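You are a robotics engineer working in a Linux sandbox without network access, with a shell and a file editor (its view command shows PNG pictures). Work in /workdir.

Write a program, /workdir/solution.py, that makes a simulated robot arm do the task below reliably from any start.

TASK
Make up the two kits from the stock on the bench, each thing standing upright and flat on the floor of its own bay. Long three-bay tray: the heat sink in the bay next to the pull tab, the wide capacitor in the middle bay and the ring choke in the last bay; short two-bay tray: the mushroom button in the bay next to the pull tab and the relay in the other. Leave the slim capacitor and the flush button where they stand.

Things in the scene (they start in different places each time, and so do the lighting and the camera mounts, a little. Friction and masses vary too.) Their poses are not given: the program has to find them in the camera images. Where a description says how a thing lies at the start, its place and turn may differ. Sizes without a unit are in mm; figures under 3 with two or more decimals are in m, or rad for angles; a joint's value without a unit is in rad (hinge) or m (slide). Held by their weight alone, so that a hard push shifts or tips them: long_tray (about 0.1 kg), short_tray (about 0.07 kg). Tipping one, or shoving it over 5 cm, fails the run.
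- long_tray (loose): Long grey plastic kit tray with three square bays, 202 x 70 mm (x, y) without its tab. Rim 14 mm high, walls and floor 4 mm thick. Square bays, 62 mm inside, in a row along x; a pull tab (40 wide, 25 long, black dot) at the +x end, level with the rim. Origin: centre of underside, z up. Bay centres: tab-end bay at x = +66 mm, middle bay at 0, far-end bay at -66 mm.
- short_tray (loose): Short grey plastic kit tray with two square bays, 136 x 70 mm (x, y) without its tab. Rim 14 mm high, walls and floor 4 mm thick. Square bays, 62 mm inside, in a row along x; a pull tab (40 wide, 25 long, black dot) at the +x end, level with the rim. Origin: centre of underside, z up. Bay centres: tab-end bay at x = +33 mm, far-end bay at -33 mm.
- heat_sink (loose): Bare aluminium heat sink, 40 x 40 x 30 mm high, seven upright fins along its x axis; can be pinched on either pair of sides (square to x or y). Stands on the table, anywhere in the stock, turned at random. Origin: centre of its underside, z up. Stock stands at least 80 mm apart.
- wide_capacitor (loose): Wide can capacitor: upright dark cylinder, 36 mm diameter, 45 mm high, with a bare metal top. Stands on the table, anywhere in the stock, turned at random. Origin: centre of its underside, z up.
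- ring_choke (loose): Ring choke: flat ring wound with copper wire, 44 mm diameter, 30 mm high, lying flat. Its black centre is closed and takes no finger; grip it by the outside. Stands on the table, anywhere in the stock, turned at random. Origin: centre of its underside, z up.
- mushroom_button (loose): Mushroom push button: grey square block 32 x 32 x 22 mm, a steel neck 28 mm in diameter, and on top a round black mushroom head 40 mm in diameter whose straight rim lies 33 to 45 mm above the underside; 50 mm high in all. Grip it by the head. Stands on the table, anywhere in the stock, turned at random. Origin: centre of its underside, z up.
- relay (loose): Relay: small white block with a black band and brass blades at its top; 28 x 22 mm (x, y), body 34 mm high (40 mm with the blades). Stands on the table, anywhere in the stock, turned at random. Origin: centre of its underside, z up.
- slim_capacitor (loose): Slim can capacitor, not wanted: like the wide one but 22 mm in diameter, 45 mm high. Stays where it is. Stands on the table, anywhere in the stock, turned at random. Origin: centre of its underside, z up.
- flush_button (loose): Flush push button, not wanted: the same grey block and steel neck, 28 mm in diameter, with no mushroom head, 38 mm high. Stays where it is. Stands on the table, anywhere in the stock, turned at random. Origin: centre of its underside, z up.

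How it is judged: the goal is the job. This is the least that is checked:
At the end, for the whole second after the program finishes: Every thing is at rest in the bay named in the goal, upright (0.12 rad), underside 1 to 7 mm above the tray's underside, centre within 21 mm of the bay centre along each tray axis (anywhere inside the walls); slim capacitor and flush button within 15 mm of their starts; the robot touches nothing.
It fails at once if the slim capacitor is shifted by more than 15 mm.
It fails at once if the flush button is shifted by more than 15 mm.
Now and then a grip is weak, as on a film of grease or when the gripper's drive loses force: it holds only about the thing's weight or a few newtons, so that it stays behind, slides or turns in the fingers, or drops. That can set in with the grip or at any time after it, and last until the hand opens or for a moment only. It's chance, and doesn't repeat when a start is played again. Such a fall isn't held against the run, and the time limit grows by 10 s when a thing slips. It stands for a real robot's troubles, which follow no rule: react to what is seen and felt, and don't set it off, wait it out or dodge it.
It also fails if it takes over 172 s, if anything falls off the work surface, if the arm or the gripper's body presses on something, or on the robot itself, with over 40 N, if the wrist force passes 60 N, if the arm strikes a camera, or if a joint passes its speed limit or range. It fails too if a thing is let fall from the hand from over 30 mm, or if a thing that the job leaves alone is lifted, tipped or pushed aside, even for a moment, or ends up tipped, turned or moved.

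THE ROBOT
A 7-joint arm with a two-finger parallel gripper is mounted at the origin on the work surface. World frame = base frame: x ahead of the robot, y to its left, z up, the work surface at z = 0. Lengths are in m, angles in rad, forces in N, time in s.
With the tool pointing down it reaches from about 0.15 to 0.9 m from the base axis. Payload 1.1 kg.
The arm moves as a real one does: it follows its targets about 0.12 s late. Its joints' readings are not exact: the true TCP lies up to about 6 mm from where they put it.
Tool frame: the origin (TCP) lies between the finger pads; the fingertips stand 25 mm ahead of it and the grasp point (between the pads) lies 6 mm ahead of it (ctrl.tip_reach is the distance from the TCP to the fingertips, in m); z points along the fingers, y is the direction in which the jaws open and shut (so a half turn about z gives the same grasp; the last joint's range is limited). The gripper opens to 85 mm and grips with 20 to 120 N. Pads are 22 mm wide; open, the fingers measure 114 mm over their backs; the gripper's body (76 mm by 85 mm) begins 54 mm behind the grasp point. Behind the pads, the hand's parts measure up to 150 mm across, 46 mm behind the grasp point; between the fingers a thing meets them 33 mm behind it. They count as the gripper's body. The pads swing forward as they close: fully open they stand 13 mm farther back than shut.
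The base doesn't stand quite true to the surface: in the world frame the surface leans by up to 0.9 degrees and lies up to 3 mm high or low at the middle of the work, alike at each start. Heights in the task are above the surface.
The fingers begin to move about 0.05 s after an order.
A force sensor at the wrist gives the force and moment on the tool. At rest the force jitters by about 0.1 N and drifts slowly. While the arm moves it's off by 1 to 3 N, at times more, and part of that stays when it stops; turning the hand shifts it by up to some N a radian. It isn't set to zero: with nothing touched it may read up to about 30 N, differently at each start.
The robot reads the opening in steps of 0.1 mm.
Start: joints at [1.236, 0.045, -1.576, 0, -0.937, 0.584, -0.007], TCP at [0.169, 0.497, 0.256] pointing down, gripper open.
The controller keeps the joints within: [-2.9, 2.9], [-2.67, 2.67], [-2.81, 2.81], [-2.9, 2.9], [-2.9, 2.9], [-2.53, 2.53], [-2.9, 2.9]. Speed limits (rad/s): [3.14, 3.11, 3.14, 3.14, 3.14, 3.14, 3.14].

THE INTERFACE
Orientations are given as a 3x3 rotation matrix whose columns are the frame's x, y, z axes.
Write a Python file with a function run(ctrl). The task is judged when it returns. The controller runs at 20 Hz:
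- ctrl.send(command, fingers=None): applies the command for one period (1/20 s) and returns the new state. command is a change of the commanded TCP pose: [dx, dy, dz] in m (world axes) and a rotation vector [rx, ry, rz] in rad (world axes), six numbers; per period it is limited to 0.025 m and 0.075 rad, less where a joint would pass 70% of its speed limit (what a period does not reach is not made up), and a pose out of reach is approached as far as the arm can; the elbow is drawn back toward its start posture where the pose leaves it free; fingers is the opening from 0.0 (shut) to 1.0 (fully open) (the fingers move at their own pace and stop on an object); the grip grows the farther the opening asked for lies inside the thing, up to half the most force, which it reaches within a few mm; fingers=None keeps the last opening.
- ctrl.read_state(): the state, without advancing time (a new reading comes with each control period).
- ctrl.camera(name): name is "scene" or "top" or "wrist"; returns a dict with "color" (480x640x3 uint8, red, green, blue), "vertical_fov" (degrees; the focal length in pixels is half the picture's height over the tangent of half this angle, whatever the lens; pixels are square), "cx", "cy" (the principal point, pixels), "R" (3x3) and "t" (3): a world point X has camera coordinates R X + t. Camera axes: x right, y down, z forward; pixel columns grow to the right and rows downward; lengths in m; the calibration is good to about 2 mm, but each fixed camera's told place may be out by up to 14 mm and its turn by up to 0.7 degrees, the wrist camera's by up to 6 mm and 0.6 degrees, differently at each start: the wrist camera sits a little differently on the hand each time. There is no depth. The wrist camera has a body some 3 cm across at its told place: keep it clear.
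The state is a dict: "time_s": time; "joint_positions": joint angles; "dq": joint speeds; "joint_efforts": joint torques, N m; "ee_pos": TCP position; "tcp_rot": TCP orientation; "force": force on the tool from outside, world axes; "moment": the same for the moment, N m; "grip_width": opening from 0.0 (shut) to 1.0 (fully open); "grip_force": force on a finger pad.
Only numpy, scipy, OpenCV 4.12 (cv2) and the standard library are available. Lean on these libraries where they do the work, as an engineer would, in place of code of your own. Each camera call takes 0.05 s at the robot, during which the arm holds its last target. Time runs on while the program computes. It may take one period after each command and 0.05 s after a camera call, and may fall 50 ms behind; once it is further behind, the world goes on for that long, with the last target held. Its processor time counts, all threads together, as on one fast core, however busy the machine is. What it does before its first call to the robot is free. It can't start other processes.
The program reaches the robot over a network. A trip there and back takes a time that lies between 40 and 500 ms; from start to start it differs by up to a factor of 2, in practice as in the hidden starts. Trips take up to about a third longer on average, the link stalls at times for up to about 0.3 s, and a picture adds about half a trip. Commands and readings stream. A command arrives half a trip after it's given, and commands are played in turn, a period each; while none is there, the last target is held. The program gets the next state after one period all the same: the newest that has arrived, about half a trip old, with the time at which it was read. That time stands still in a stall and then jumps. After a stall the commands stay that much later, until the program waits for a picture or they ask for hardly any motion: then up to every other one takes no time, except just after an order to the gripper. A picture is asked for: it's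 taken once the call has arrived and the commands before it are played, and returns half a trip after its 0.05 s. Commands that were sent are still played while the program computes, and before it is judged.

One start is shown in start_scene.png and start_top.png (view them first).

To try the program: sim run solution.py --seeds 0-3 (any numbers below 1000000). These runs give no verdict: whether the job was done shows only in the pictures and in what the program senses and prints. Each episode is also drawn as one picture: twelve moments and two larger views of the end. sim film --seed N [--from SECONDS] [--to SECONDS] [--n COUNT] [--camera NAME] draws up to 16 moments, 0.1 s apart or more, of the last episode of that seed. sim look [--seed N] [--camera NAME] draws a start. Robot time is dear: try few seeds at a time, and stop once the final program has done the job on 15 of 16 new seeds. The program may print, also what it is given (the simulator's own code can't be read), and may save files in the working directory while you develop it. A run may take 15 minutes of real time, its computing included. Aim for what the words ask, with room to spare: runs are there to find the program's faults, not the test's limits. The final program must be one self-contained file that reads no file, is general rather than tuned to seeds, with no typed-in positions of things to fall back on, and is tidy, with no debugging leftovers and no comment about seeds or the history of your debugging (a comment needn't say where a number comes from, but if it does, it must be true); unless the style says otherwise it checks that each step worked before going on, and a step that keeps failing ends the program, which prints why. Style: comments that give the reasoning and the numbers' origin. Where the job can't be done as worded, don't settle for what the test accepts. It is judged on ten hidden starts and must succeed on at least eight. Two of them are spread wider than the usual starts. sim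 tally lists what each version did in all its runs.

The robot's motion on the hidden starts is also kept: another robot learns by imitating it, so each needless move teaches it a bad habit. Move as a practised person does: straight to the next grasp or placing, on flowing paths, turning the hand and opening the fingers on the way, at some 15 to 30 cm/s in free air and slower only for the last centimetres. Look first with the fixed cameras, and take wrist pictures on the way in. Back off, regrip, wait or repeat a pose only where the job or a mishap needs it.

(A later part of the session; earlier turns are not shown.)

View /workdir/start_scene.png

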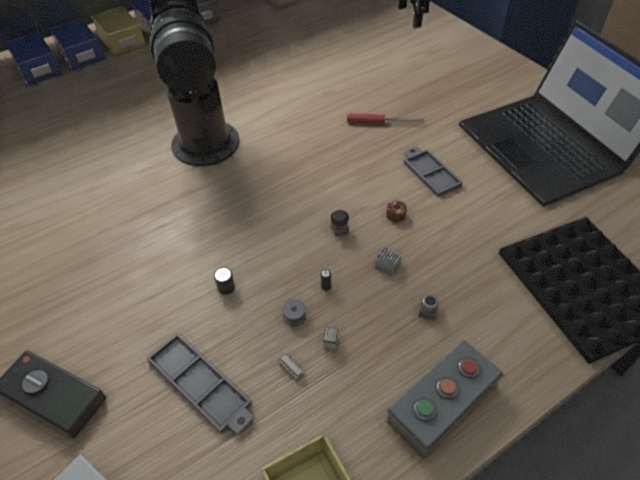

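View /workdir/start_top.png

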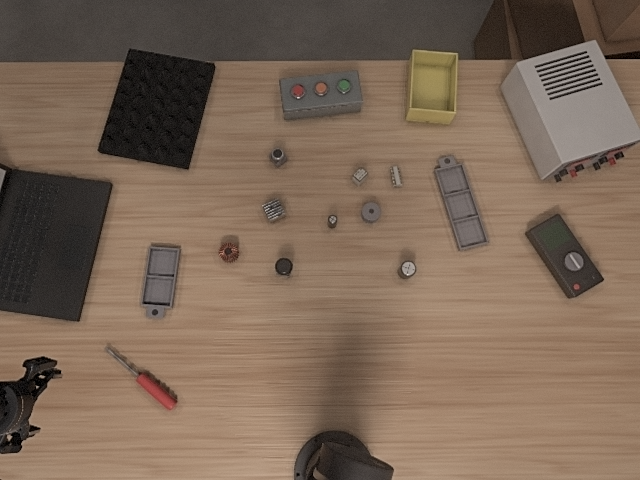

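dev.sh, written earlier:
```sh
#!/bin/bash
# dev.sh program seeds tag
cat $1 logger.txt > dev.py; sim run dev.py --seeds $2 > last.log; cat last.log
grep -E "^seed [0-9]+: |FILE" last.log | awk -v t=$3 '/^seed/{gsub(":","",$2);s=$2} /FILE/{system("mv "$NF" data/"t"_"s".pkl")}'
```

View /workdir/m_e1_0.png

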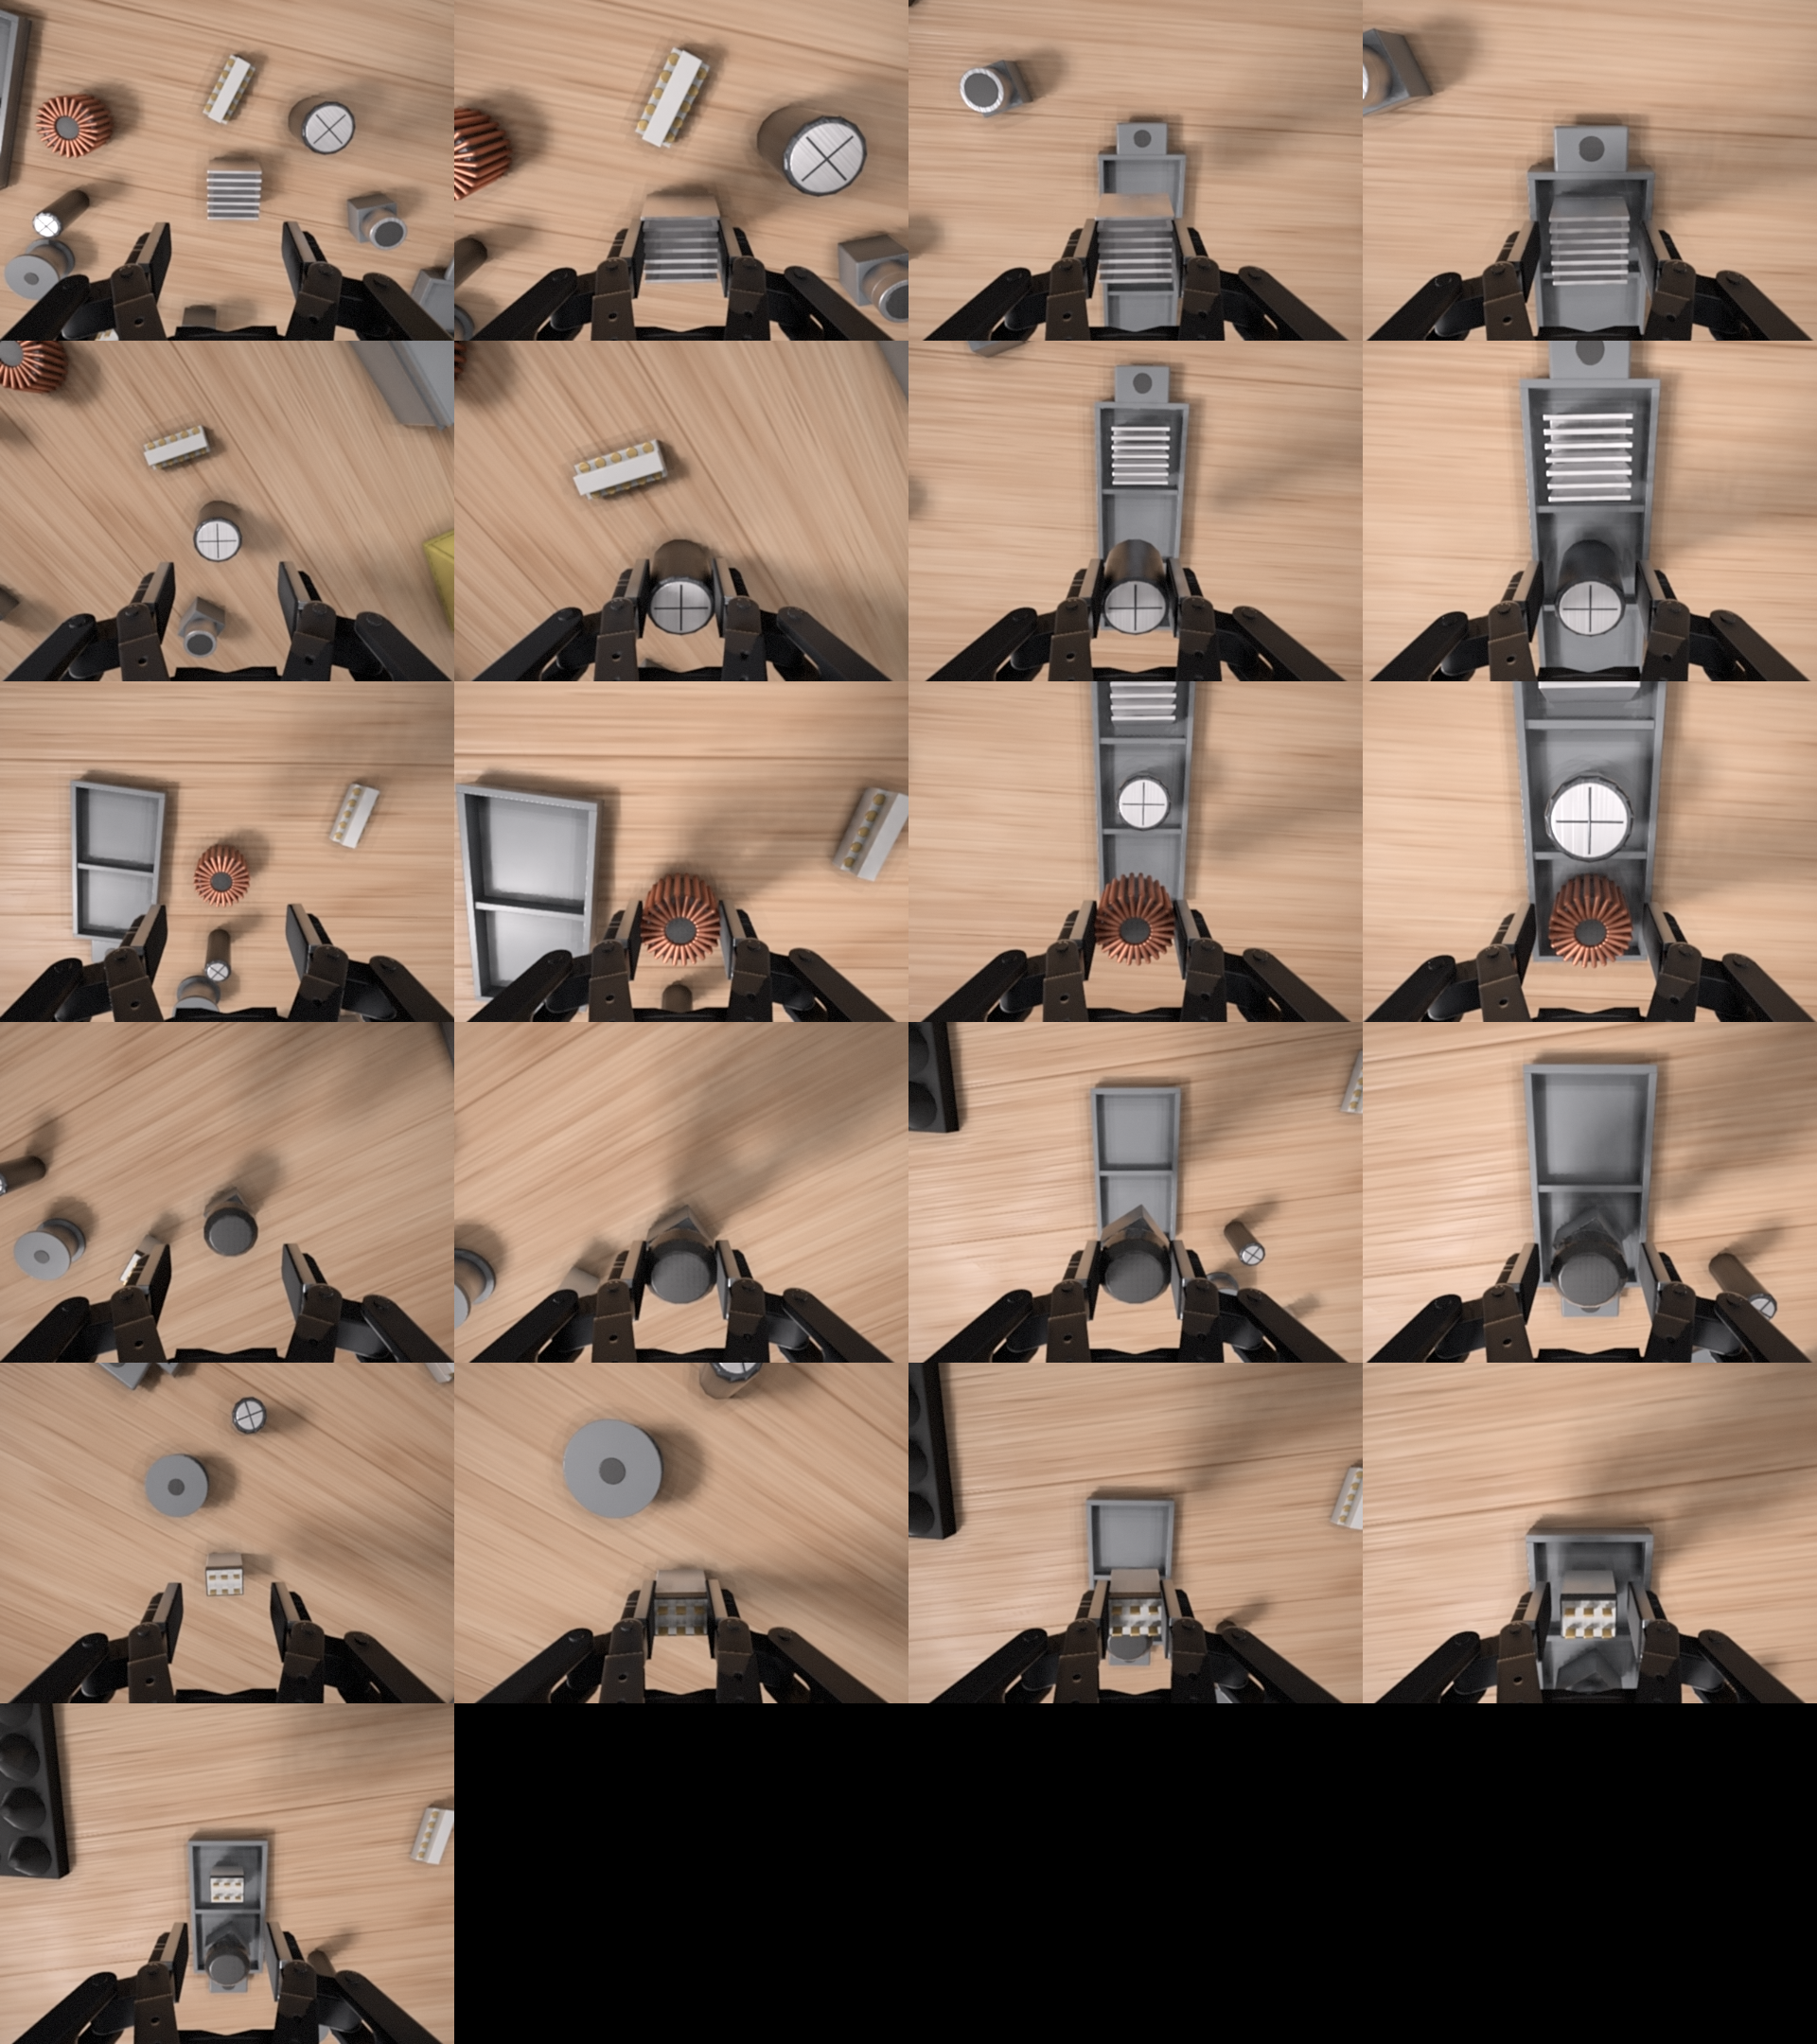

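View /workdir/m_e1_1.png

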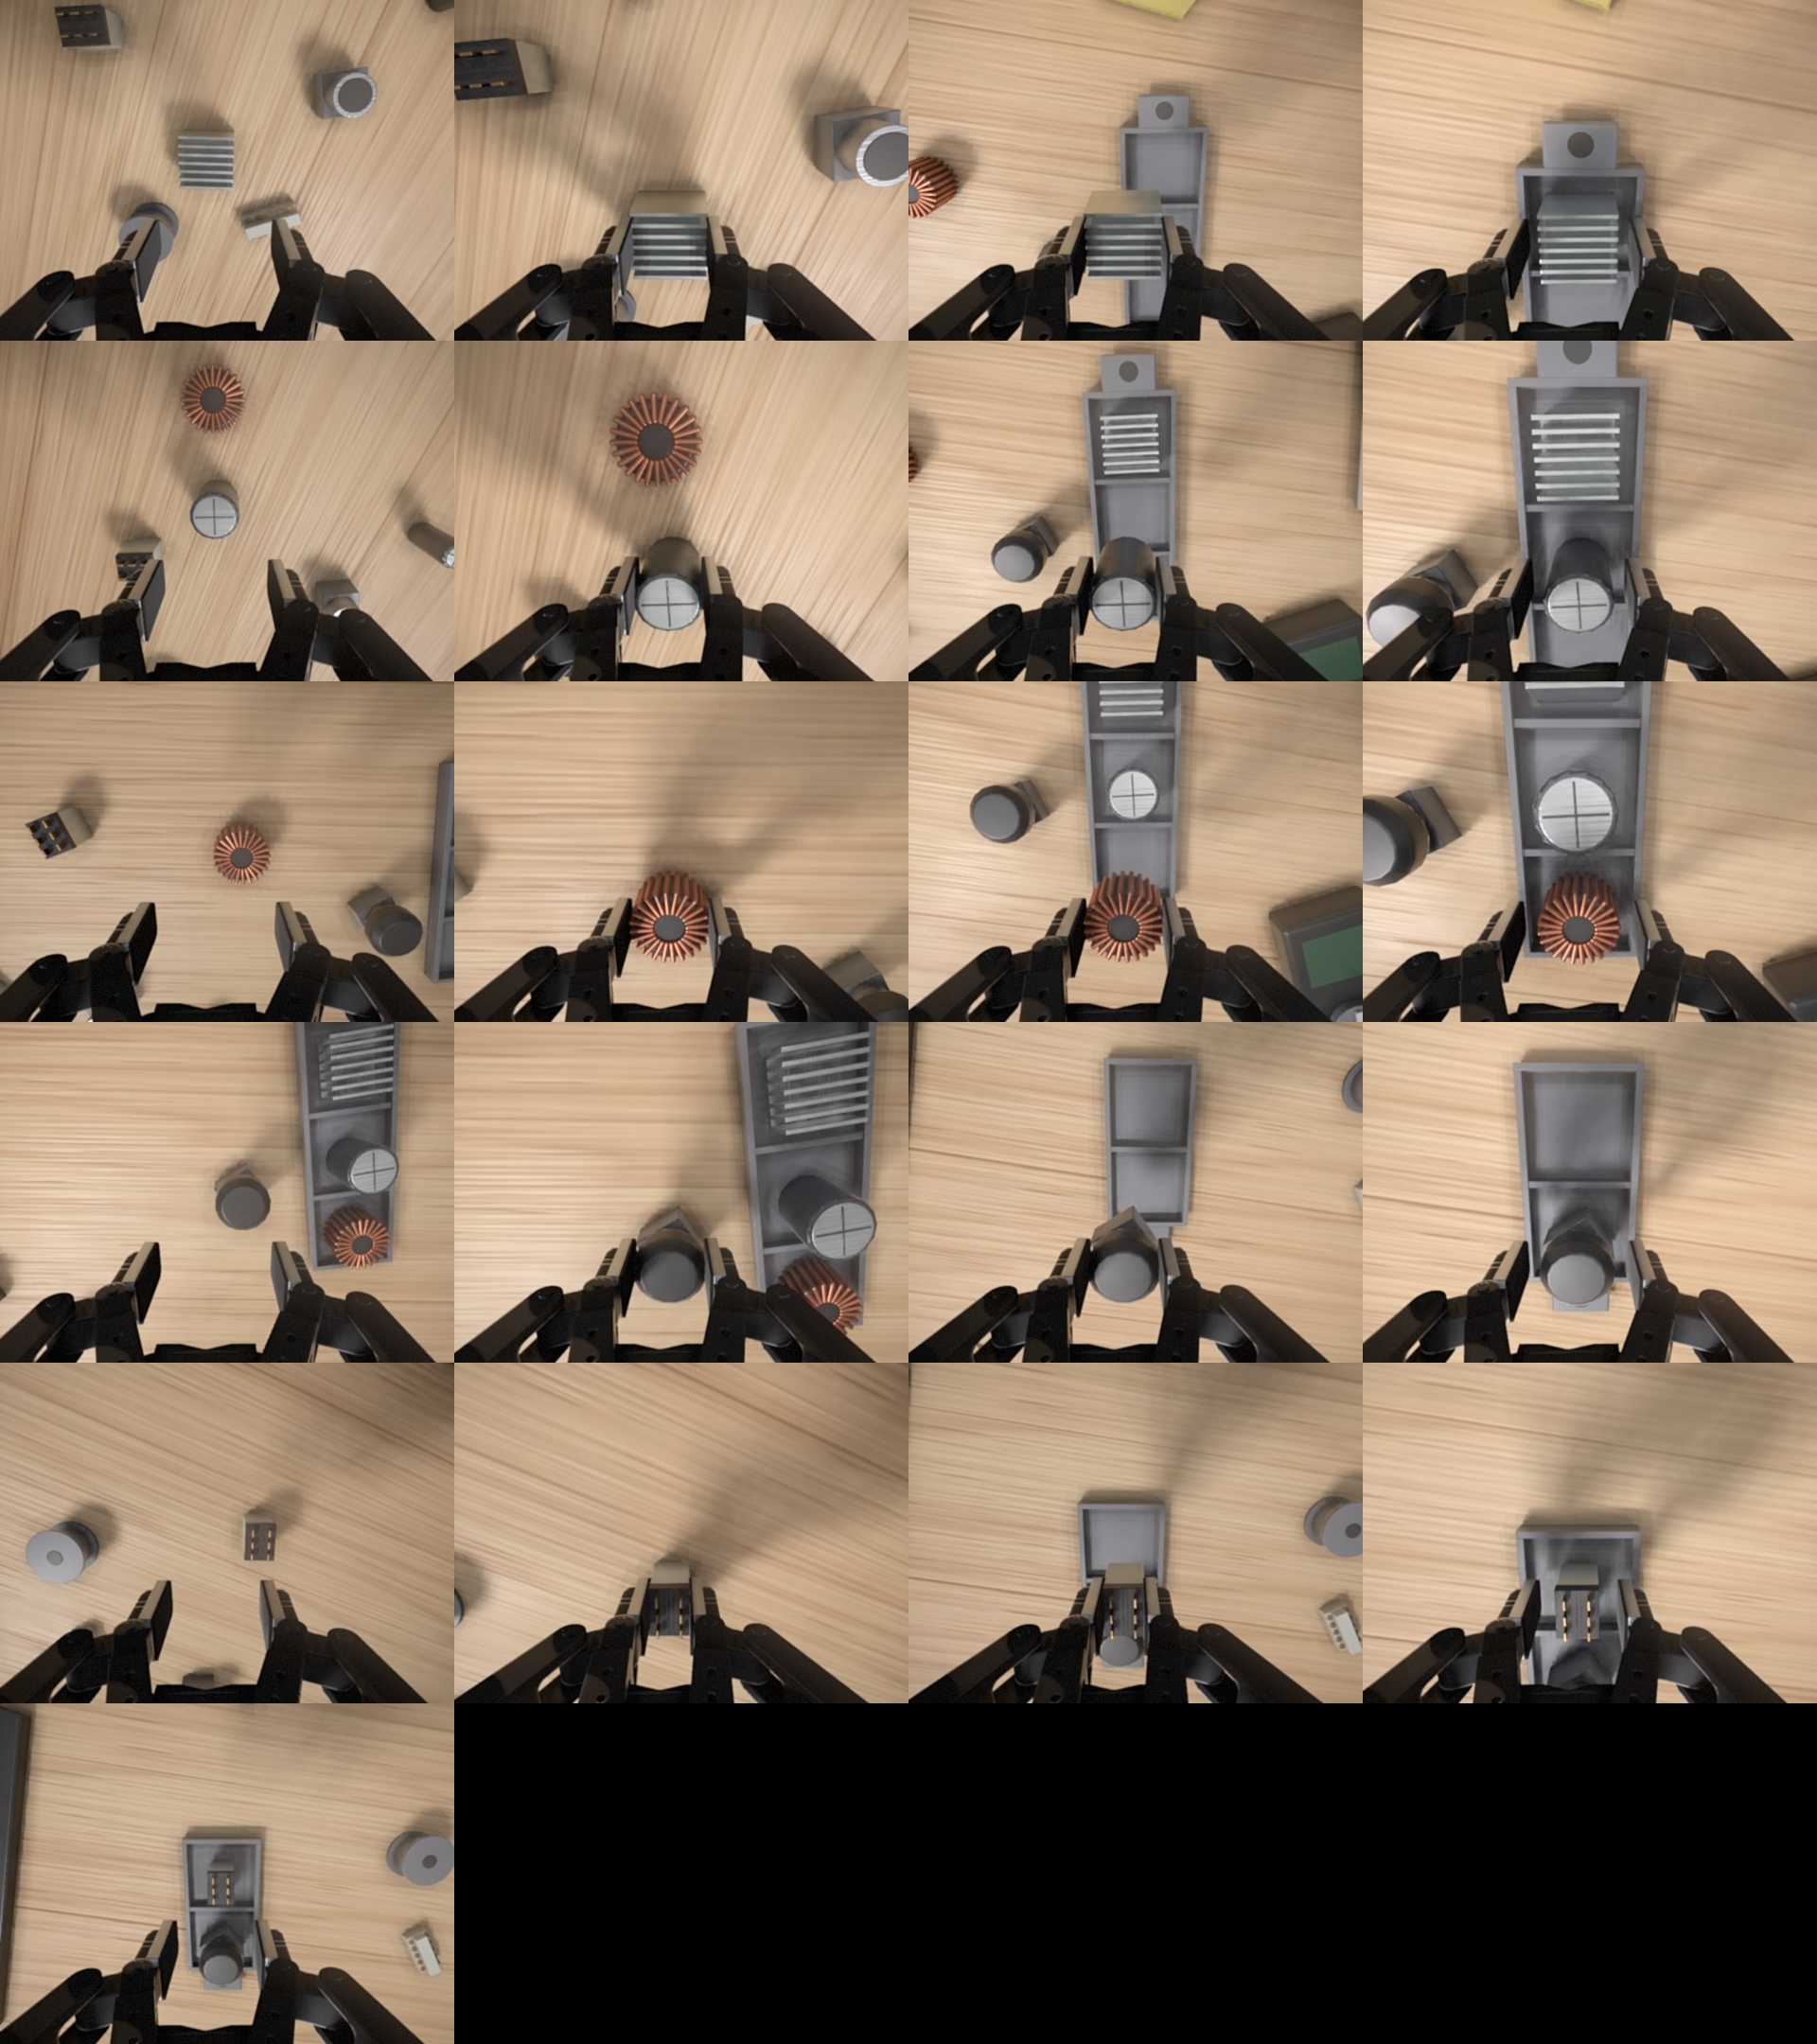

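```bash
cd /workdir; cat > exp2.txt <<'E'

def run(ctrl):
    np.set_printoptions(precision=1,suppress=True,linewidth=200)
    top=View(ctrl.camera('top'));stock=find_stock(top);trays=find_trays(top)
    arm=Arm(ctrl);arm.calibrate()
    obs=[t.xy for t in stock.values()]+[t.bay(i) for t in trays.values() for i in (-.6,0,1,t.bays-1)]
    G=[np.array([x,y]) for x in np.arange(.3,.74,.01) for y in np.arange(-.35,.36,.01)]
    G=[g for g in G if min(np.linalg.norm(g-o) for o in obs)>.1]
    for want in [(.42,.25),(.7,.15),(.7,-.2),(.4,-.2)]:
        p=min(G,key=lambda g:np.linalg.norm(g-want))
        up=arm.pose.copy();up[2]=max(up[2],.1)
        arm.move([up,np.r_[p,.1,0,0],np.r_[p,.034,0,0]],0,gentle=True);arm.hold(.5);f0=arm.state['force'][2]
        for i in range(60):
            arm.step(arm.pose-[0,0,.0004,0,0])
            if arm.state['force'][2]-f0>2: break
        print('touch',arm.state['ee_pos']*1e3-[0,0,25],arm.state['force'][2]-f0)
    th=stock['wide capacitor'];k=th.kind
    for yaw in (-1.5,1.5):
        up=arm.pose.copy();up[2]=.11
        arm.move([up,np.r_[th.xy,.11,yaw,0]],.06);arm.hold(.2);v=arm.look()
        m=refine(v,k.outline,search(v,k.outline,np.r_[th.xy,k.face],.03,[0]),False,1e-4);print(yaw,m.centre*1e3,v.eye*1e3)
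E
cat core.py exp2.txt > exp2.py; ./dev.sh exp2.py 0-2 e2 | grep -v drawn
cat > t8.py <<'E'
from common import *
for s in (0,1):
    ev=pickle.load(open(f'data/e1_{s}.pkl','rb'));n=0
    for i,e in enumerate(ev):
        if e[0]=='cam' and e[1]=='wrist':
            n+=1
            if n%4==3: a=ev[i+1][1]['ee_pos'];print('grip',a*1e3,ev[i+1][1]['force'][2].round(1),end=' ')
            if n%4==1 and n>1: b=ev[i-9][-1]['ee_pos'];print('place',b*1e3,(b-a)[2]*1e3)
E
python3 t8.py
```

```text
seed 0: ran (27.19 s, 0.2 s of it while the program computed)
  peaks (forces smoothed over 0.04 s; joint_speed as a share of its limit): {'wrist_N': 32.89, 'joint_speed': 0.47}
  printed:
    touch [420.2 250.3  -2.1] 2.451252023327907
    touch [730.2 270.3  -5.4] 6.124674669255822
    touch [ 700.2 -199.6   -6.1] 3.5647625413655337
    touch [ 400.1 -149.8   -2.7] 11.775776022297935
    -1.5 [659.4 -71.2  45. ] [ 675.  -152.6  225.9]
    1.5 [663.1 -59.5  45. ] [679.   19.7 224.7]
    FILE data/run_1799222663735101.pkl
seed 1: ran (26.92 s, 0.24 s of it while the program computed)
  peaks (forces smoothed over 0.04 s; joint_speed as a share of its limit): {'wrist_N': 32.3, 'joint_speed': 0.52}
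  printed:
    touch [420.2 240.3  -2.1] 9.213883624076562
    touch [700.2 150.2  -5.2] 7.202315995011463
    touch [ 700.2 -169.6   -6. ] 6.833139537594756
    touch [ 400.1 -199.8   -2.9] 11.363720381429129
    -1.5 [605.9 -39.9  45. ] [ 592.  -104.4  226.2]
    1.5 [606.2 -29.2  45. ] [607.1  66.6 225.5]
    FILE data/run_1799222663867396.pkl
seed 2: ran (27.97 s, 0.21 s of it while the program computed)
  peaks (forces smoothed over 0.04 s; joint_speed as a share of its limit): {'wrist_N': 36.38, 'joint_speed': 0.48}
  printed:
    touch [420.2 250.3  -2.1] 5.752671987323298
    touch [730.2 190.3  -5.5] 6.4437264584030265
    touch [ 700.2 -199.6   -6.1] 4.695047623256406
    touch [ 400.1 -199.8   -2.8] 8.044407808641814
    -1.5 [ 604.  -107.2   45. ] [ 622.9 -190.8  228.2]
    1.5 [ 606.4 -101.5   45. ] [628.2 -15.9 227.1]
    FILE data/run_1799222665195570.pkl
3 run
grip [600.813 -17.658  37.414] 10.9 place [ 517.717 -248.408   41.603] 4.188941486950718
grip [668.083 -62.668  42.842] 4.7 place [ 450.63  -252.461   48.638] 5.7964469059698445
grip [626.507 105.645  36.872] 11.2 place [ 385.675 -256.311   42.443] 5.571578708797611
grip [447.436 -20.887  52.289] 14.7 place [593.203 196.214  55.15 ] 2.860965802428207
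grip [445.542  66.103  39.449] 9.2 place [659.199 187.379  41.353] 1.9034264813404742
grip [551.675  86.704  37.252] -2.6 place [ 676.69  -302.835   36.162] -1.0895529119082716
grip [606.159 -44.308  43.085] 15.2 place [ 611.468 -312.922   46.389] 3.3040710724236284
grip [ 638.953 -108.828   37.301] 19.9 place [ 546.854 -323.037   41.623] 4.322036037745988
grip [ 585.338 -229.361   52.921] 17.6 place [468.743 329.901  59.359] 6.437919162286184
grip [654.155  31.416  39.948] 9.5 place [534.798 339.946  45.57 ] 5.621558450148077
```

```bash
cd /workdir; python3 - <<'E'
import numpy as np
P=np.array([[420.2,250.3,-2.1],[730.2,270.3,-5.4],[700.2,-199.6,-6.1],[400.1,-149.8,-2.7],[420.2,240.3,-2.1],[700.2,150.2,-5.2],[700.2,-169.6,-6],[400.1,-199.8,-2.9],[420.2,250.3,-2.1],[730.2,190.3,-5.5],[700.2,-199.6,-6.1],[400.1,-199.8,-2.8]])/1e3
A=np.c_[np.ones(12),P[:,:2]];c=np.linalg.lstsq(A,P[:,2])[0];print(c,(A@c-P[:,2])*1e3)
s=open('src/c_view.py').read()
s=s.replace("""    tip, gap, half = tip_reach(MAX_OPENING), MAX_OPENING / 2, PAD_WIDTH / 2
""","""    # The visible corner lies 2 mm back and 1.3 mm in from the pad's nominal one
    # (measured from the trays' apparent size and from views from opposite sides).
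    tip, gap, half = tip_reach(MAX_OPENING) - 0.002, MAX_OPENING / 2, PAD_WIDTH / 2 - 0.0013
""").replace("(0.007 - 0.013 * u,","(0.006 - 0.012 * u,")
open('src/c_view.py','w').write(s)
s=open('src/b_things.py').read()
s=s.replace('''def tip_reach(''','''def bench(xy):
    """Height of the work surface, which leans the same way at every start.

    The plane is fitted to twelve touches with the fingertips, all within 0.2 mm of it.
    """
    return 0.0019 - 0.0109 * xy[0] + 0.0019 * xy[1]


def tip_reach(''')
s=s.replace("""    xy: np.ndarray
    yaw: float


@dataclass
class Tray""","""    xy: np.ndarray
    yaw: float
    base: float = 0.0  # height above the bench of what it stands on

    @property
    def face(self):
        return np.r_[self.xy, bench(self.xy) + self.base + self.kind.face]


@dataclass
class Tray""")
s=s.replace("""((self.bays - 1) / 2 - index)
""","""((self.bays - 1) / 2 - index)

    def local(self, xy):
        return (xy - self.xy) @ turn(self.yaw)[:2, :2]

    def covers(self, xy):
        return np.all(np.abs(self.local(xy)) < [self.bays * BAY_PITCH / 2, TRAY_WIDTH / 2])
""").replace("@dataclass\nclass Thing","@dataclass(eq=False)\nclass Thing").replace("@dataclass\nclass Tray","@dataclass(eq=False)\nclass Tray")
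open('src/b_things.py','w').write(s)
E
python3 build.py; cat > t9.py <<'E'
from common import *; from core import *; import sys
class Fake:
    def __init__(s,ev): s.ev=ev;s.i=0;s.st=[e for e in ev if e[0]=='read'][0][1]
    def read_state(s): return s.st
    def camera(s,n):
        while not(s.ev[s.i][0]=='cam' and s.ev[s.i][1]==n): s.i+=1
        s.i+=1;s.st=s.ev[s.i][-1];return s.ev[s.i-1][2]
def load(n):
    ev=pickle.load(open(f'data/{n}.pkl','rb'));a=Arm(Fake(ev));a.calibrate();V=[]
    try:
        while 1: V.append(a.look())
    except IndexError: pass
    return V
def slide(a,b,k,face):
    px=a.project(np.c_[k.outline[:,:2]*0+circle(k.size[0]/2,count=len(k.outline))[:,:2],np.zeros(len(k.outline))]+face)
    (c0,r0),(c1,r1)=px.min(0).astype(int)+[6,-4],px.max(0).astype(int)+[-6,4]
    def ed(v):
        g=blur(np.log(v.rgb.mean(2,dtype='f')+10),1);return np.tanh(np.hypot(*np.gradient(g))/.05)
    r=cv2.matchTemplate(ed(b)[r0-45:r1+15,c0-3:c1+3],ed(a)[r0:r1,c0:c1],cv2.TM_CCOEFF_NORMED).max(1)
    return r.argmax()-45,round(r.max(),2),round(np.r_[r[:40],r[51:]].max(),2)
if __name__=='__main__':
  for n in ('e1_0','e1_1'):
    V=load(n)
    for j,nm in enumerate(KITS):
        k=KINDS[nm];out=[]
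        for i,base in ((0,0),(1,0),(3,FLOOR)):
            v=V[4*j+i];c=V[4*j+(i or 1)].tcp;yaw=np.arctan2(v.tool[1,0],v.tool[0,0])
            m=refine(v,k.outline,search(v,k.outline,np.r_[c[:2],bench(c)+base+k.face],.015,np.arange(0,k.period,.1) if k.period else [0],k.copper),k.copper,1e-4)
            out+=[((m.centre-c)@turn(yaw))[:2].round(4)*1e3,round(float(m.score),2)]
        c=V[4*j+1].tcp
        print(nm,*out,slide(V[4*j+1],V[4*j+2],k,np.r_[c[:2],bench(c)+k.face]))
E
python3 t9.py
```

```text
[ 0.00187337 -0.0107102   0.00220408] [ 0.02462131  0.04853957  0.03414793 -0.04195648  0.0025805  -0.09486445
  0.00027037  0.04783946  0.02462131 -0.02778693  0.03414793 -0.05216054]
heat sink [-4.8 -0.5] 0.82 [-3.9  0.5] 0.77 [13.2  4.2] 0.38 (np.int64(0), np.float32(0.91), np.float32(0.75))
wide capacitor [-5.4  3.2] 0.91 [-6.6 -0.5] 0.97 [-9.3 -1.3] 0.35 (np.int64(0), np.float32(0.87), np.float32(0.55))
ring choke [-5.9 -0.1] 0.67 [ 2.7 -1. ] 0.86 [ 3.5 -0.3] 0.87 (np.int64(-1), np.float32(0.73), np.float32(0.47))
mushroom button [-4.1  0.2] 0.77 [-2.7 -1.1] 0.92 [-9.3  3.6] 0.59 (np.int64(0), np.float32(0.82), np.float32(0.49))
relay [-4.2 -0.5] 0.89 [-4.1  6.9] 0.74 [0.3 7. ] 0.63 (np.int64(0), np.float32(0.76), np.float32(0.37))
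heat sink [-2.5 -0.8] 0.8 [-0.8  6.1] 0.64 [ 6.7 -0.3] 0.43 (np.int64(0), np.float32(0.89), np.float32(0.67))
wide capacitor [-4.   0.6] 0.8 [-5. -2.] 0.9 [12.2 -3. ] 0.51 (np.int64(0), np.float32(0.87), np.float32(0.53))
ring choke [-5.8 -1. ] 0.67 [ 2.2 -1.5] 0.84 [ 2.4 -1.2] 0.81 (np.int64(-1), np.float32(0.79), np.float32(0.52))
mushroom button [-5.5  0.2] 0.66 [-5.3 -0.8] 0.87 [-10.4  -3.8] 0.59 (np.int64(0), np.float32(0.83), np.float32(0.53))
relay [-5.1 -1. ] 0.68 [-4.2  6.1] 0.94 [-0.6 -5.3] 0.55 (np.int64(0), np.float32(0.66), np.float32(0.46))
```

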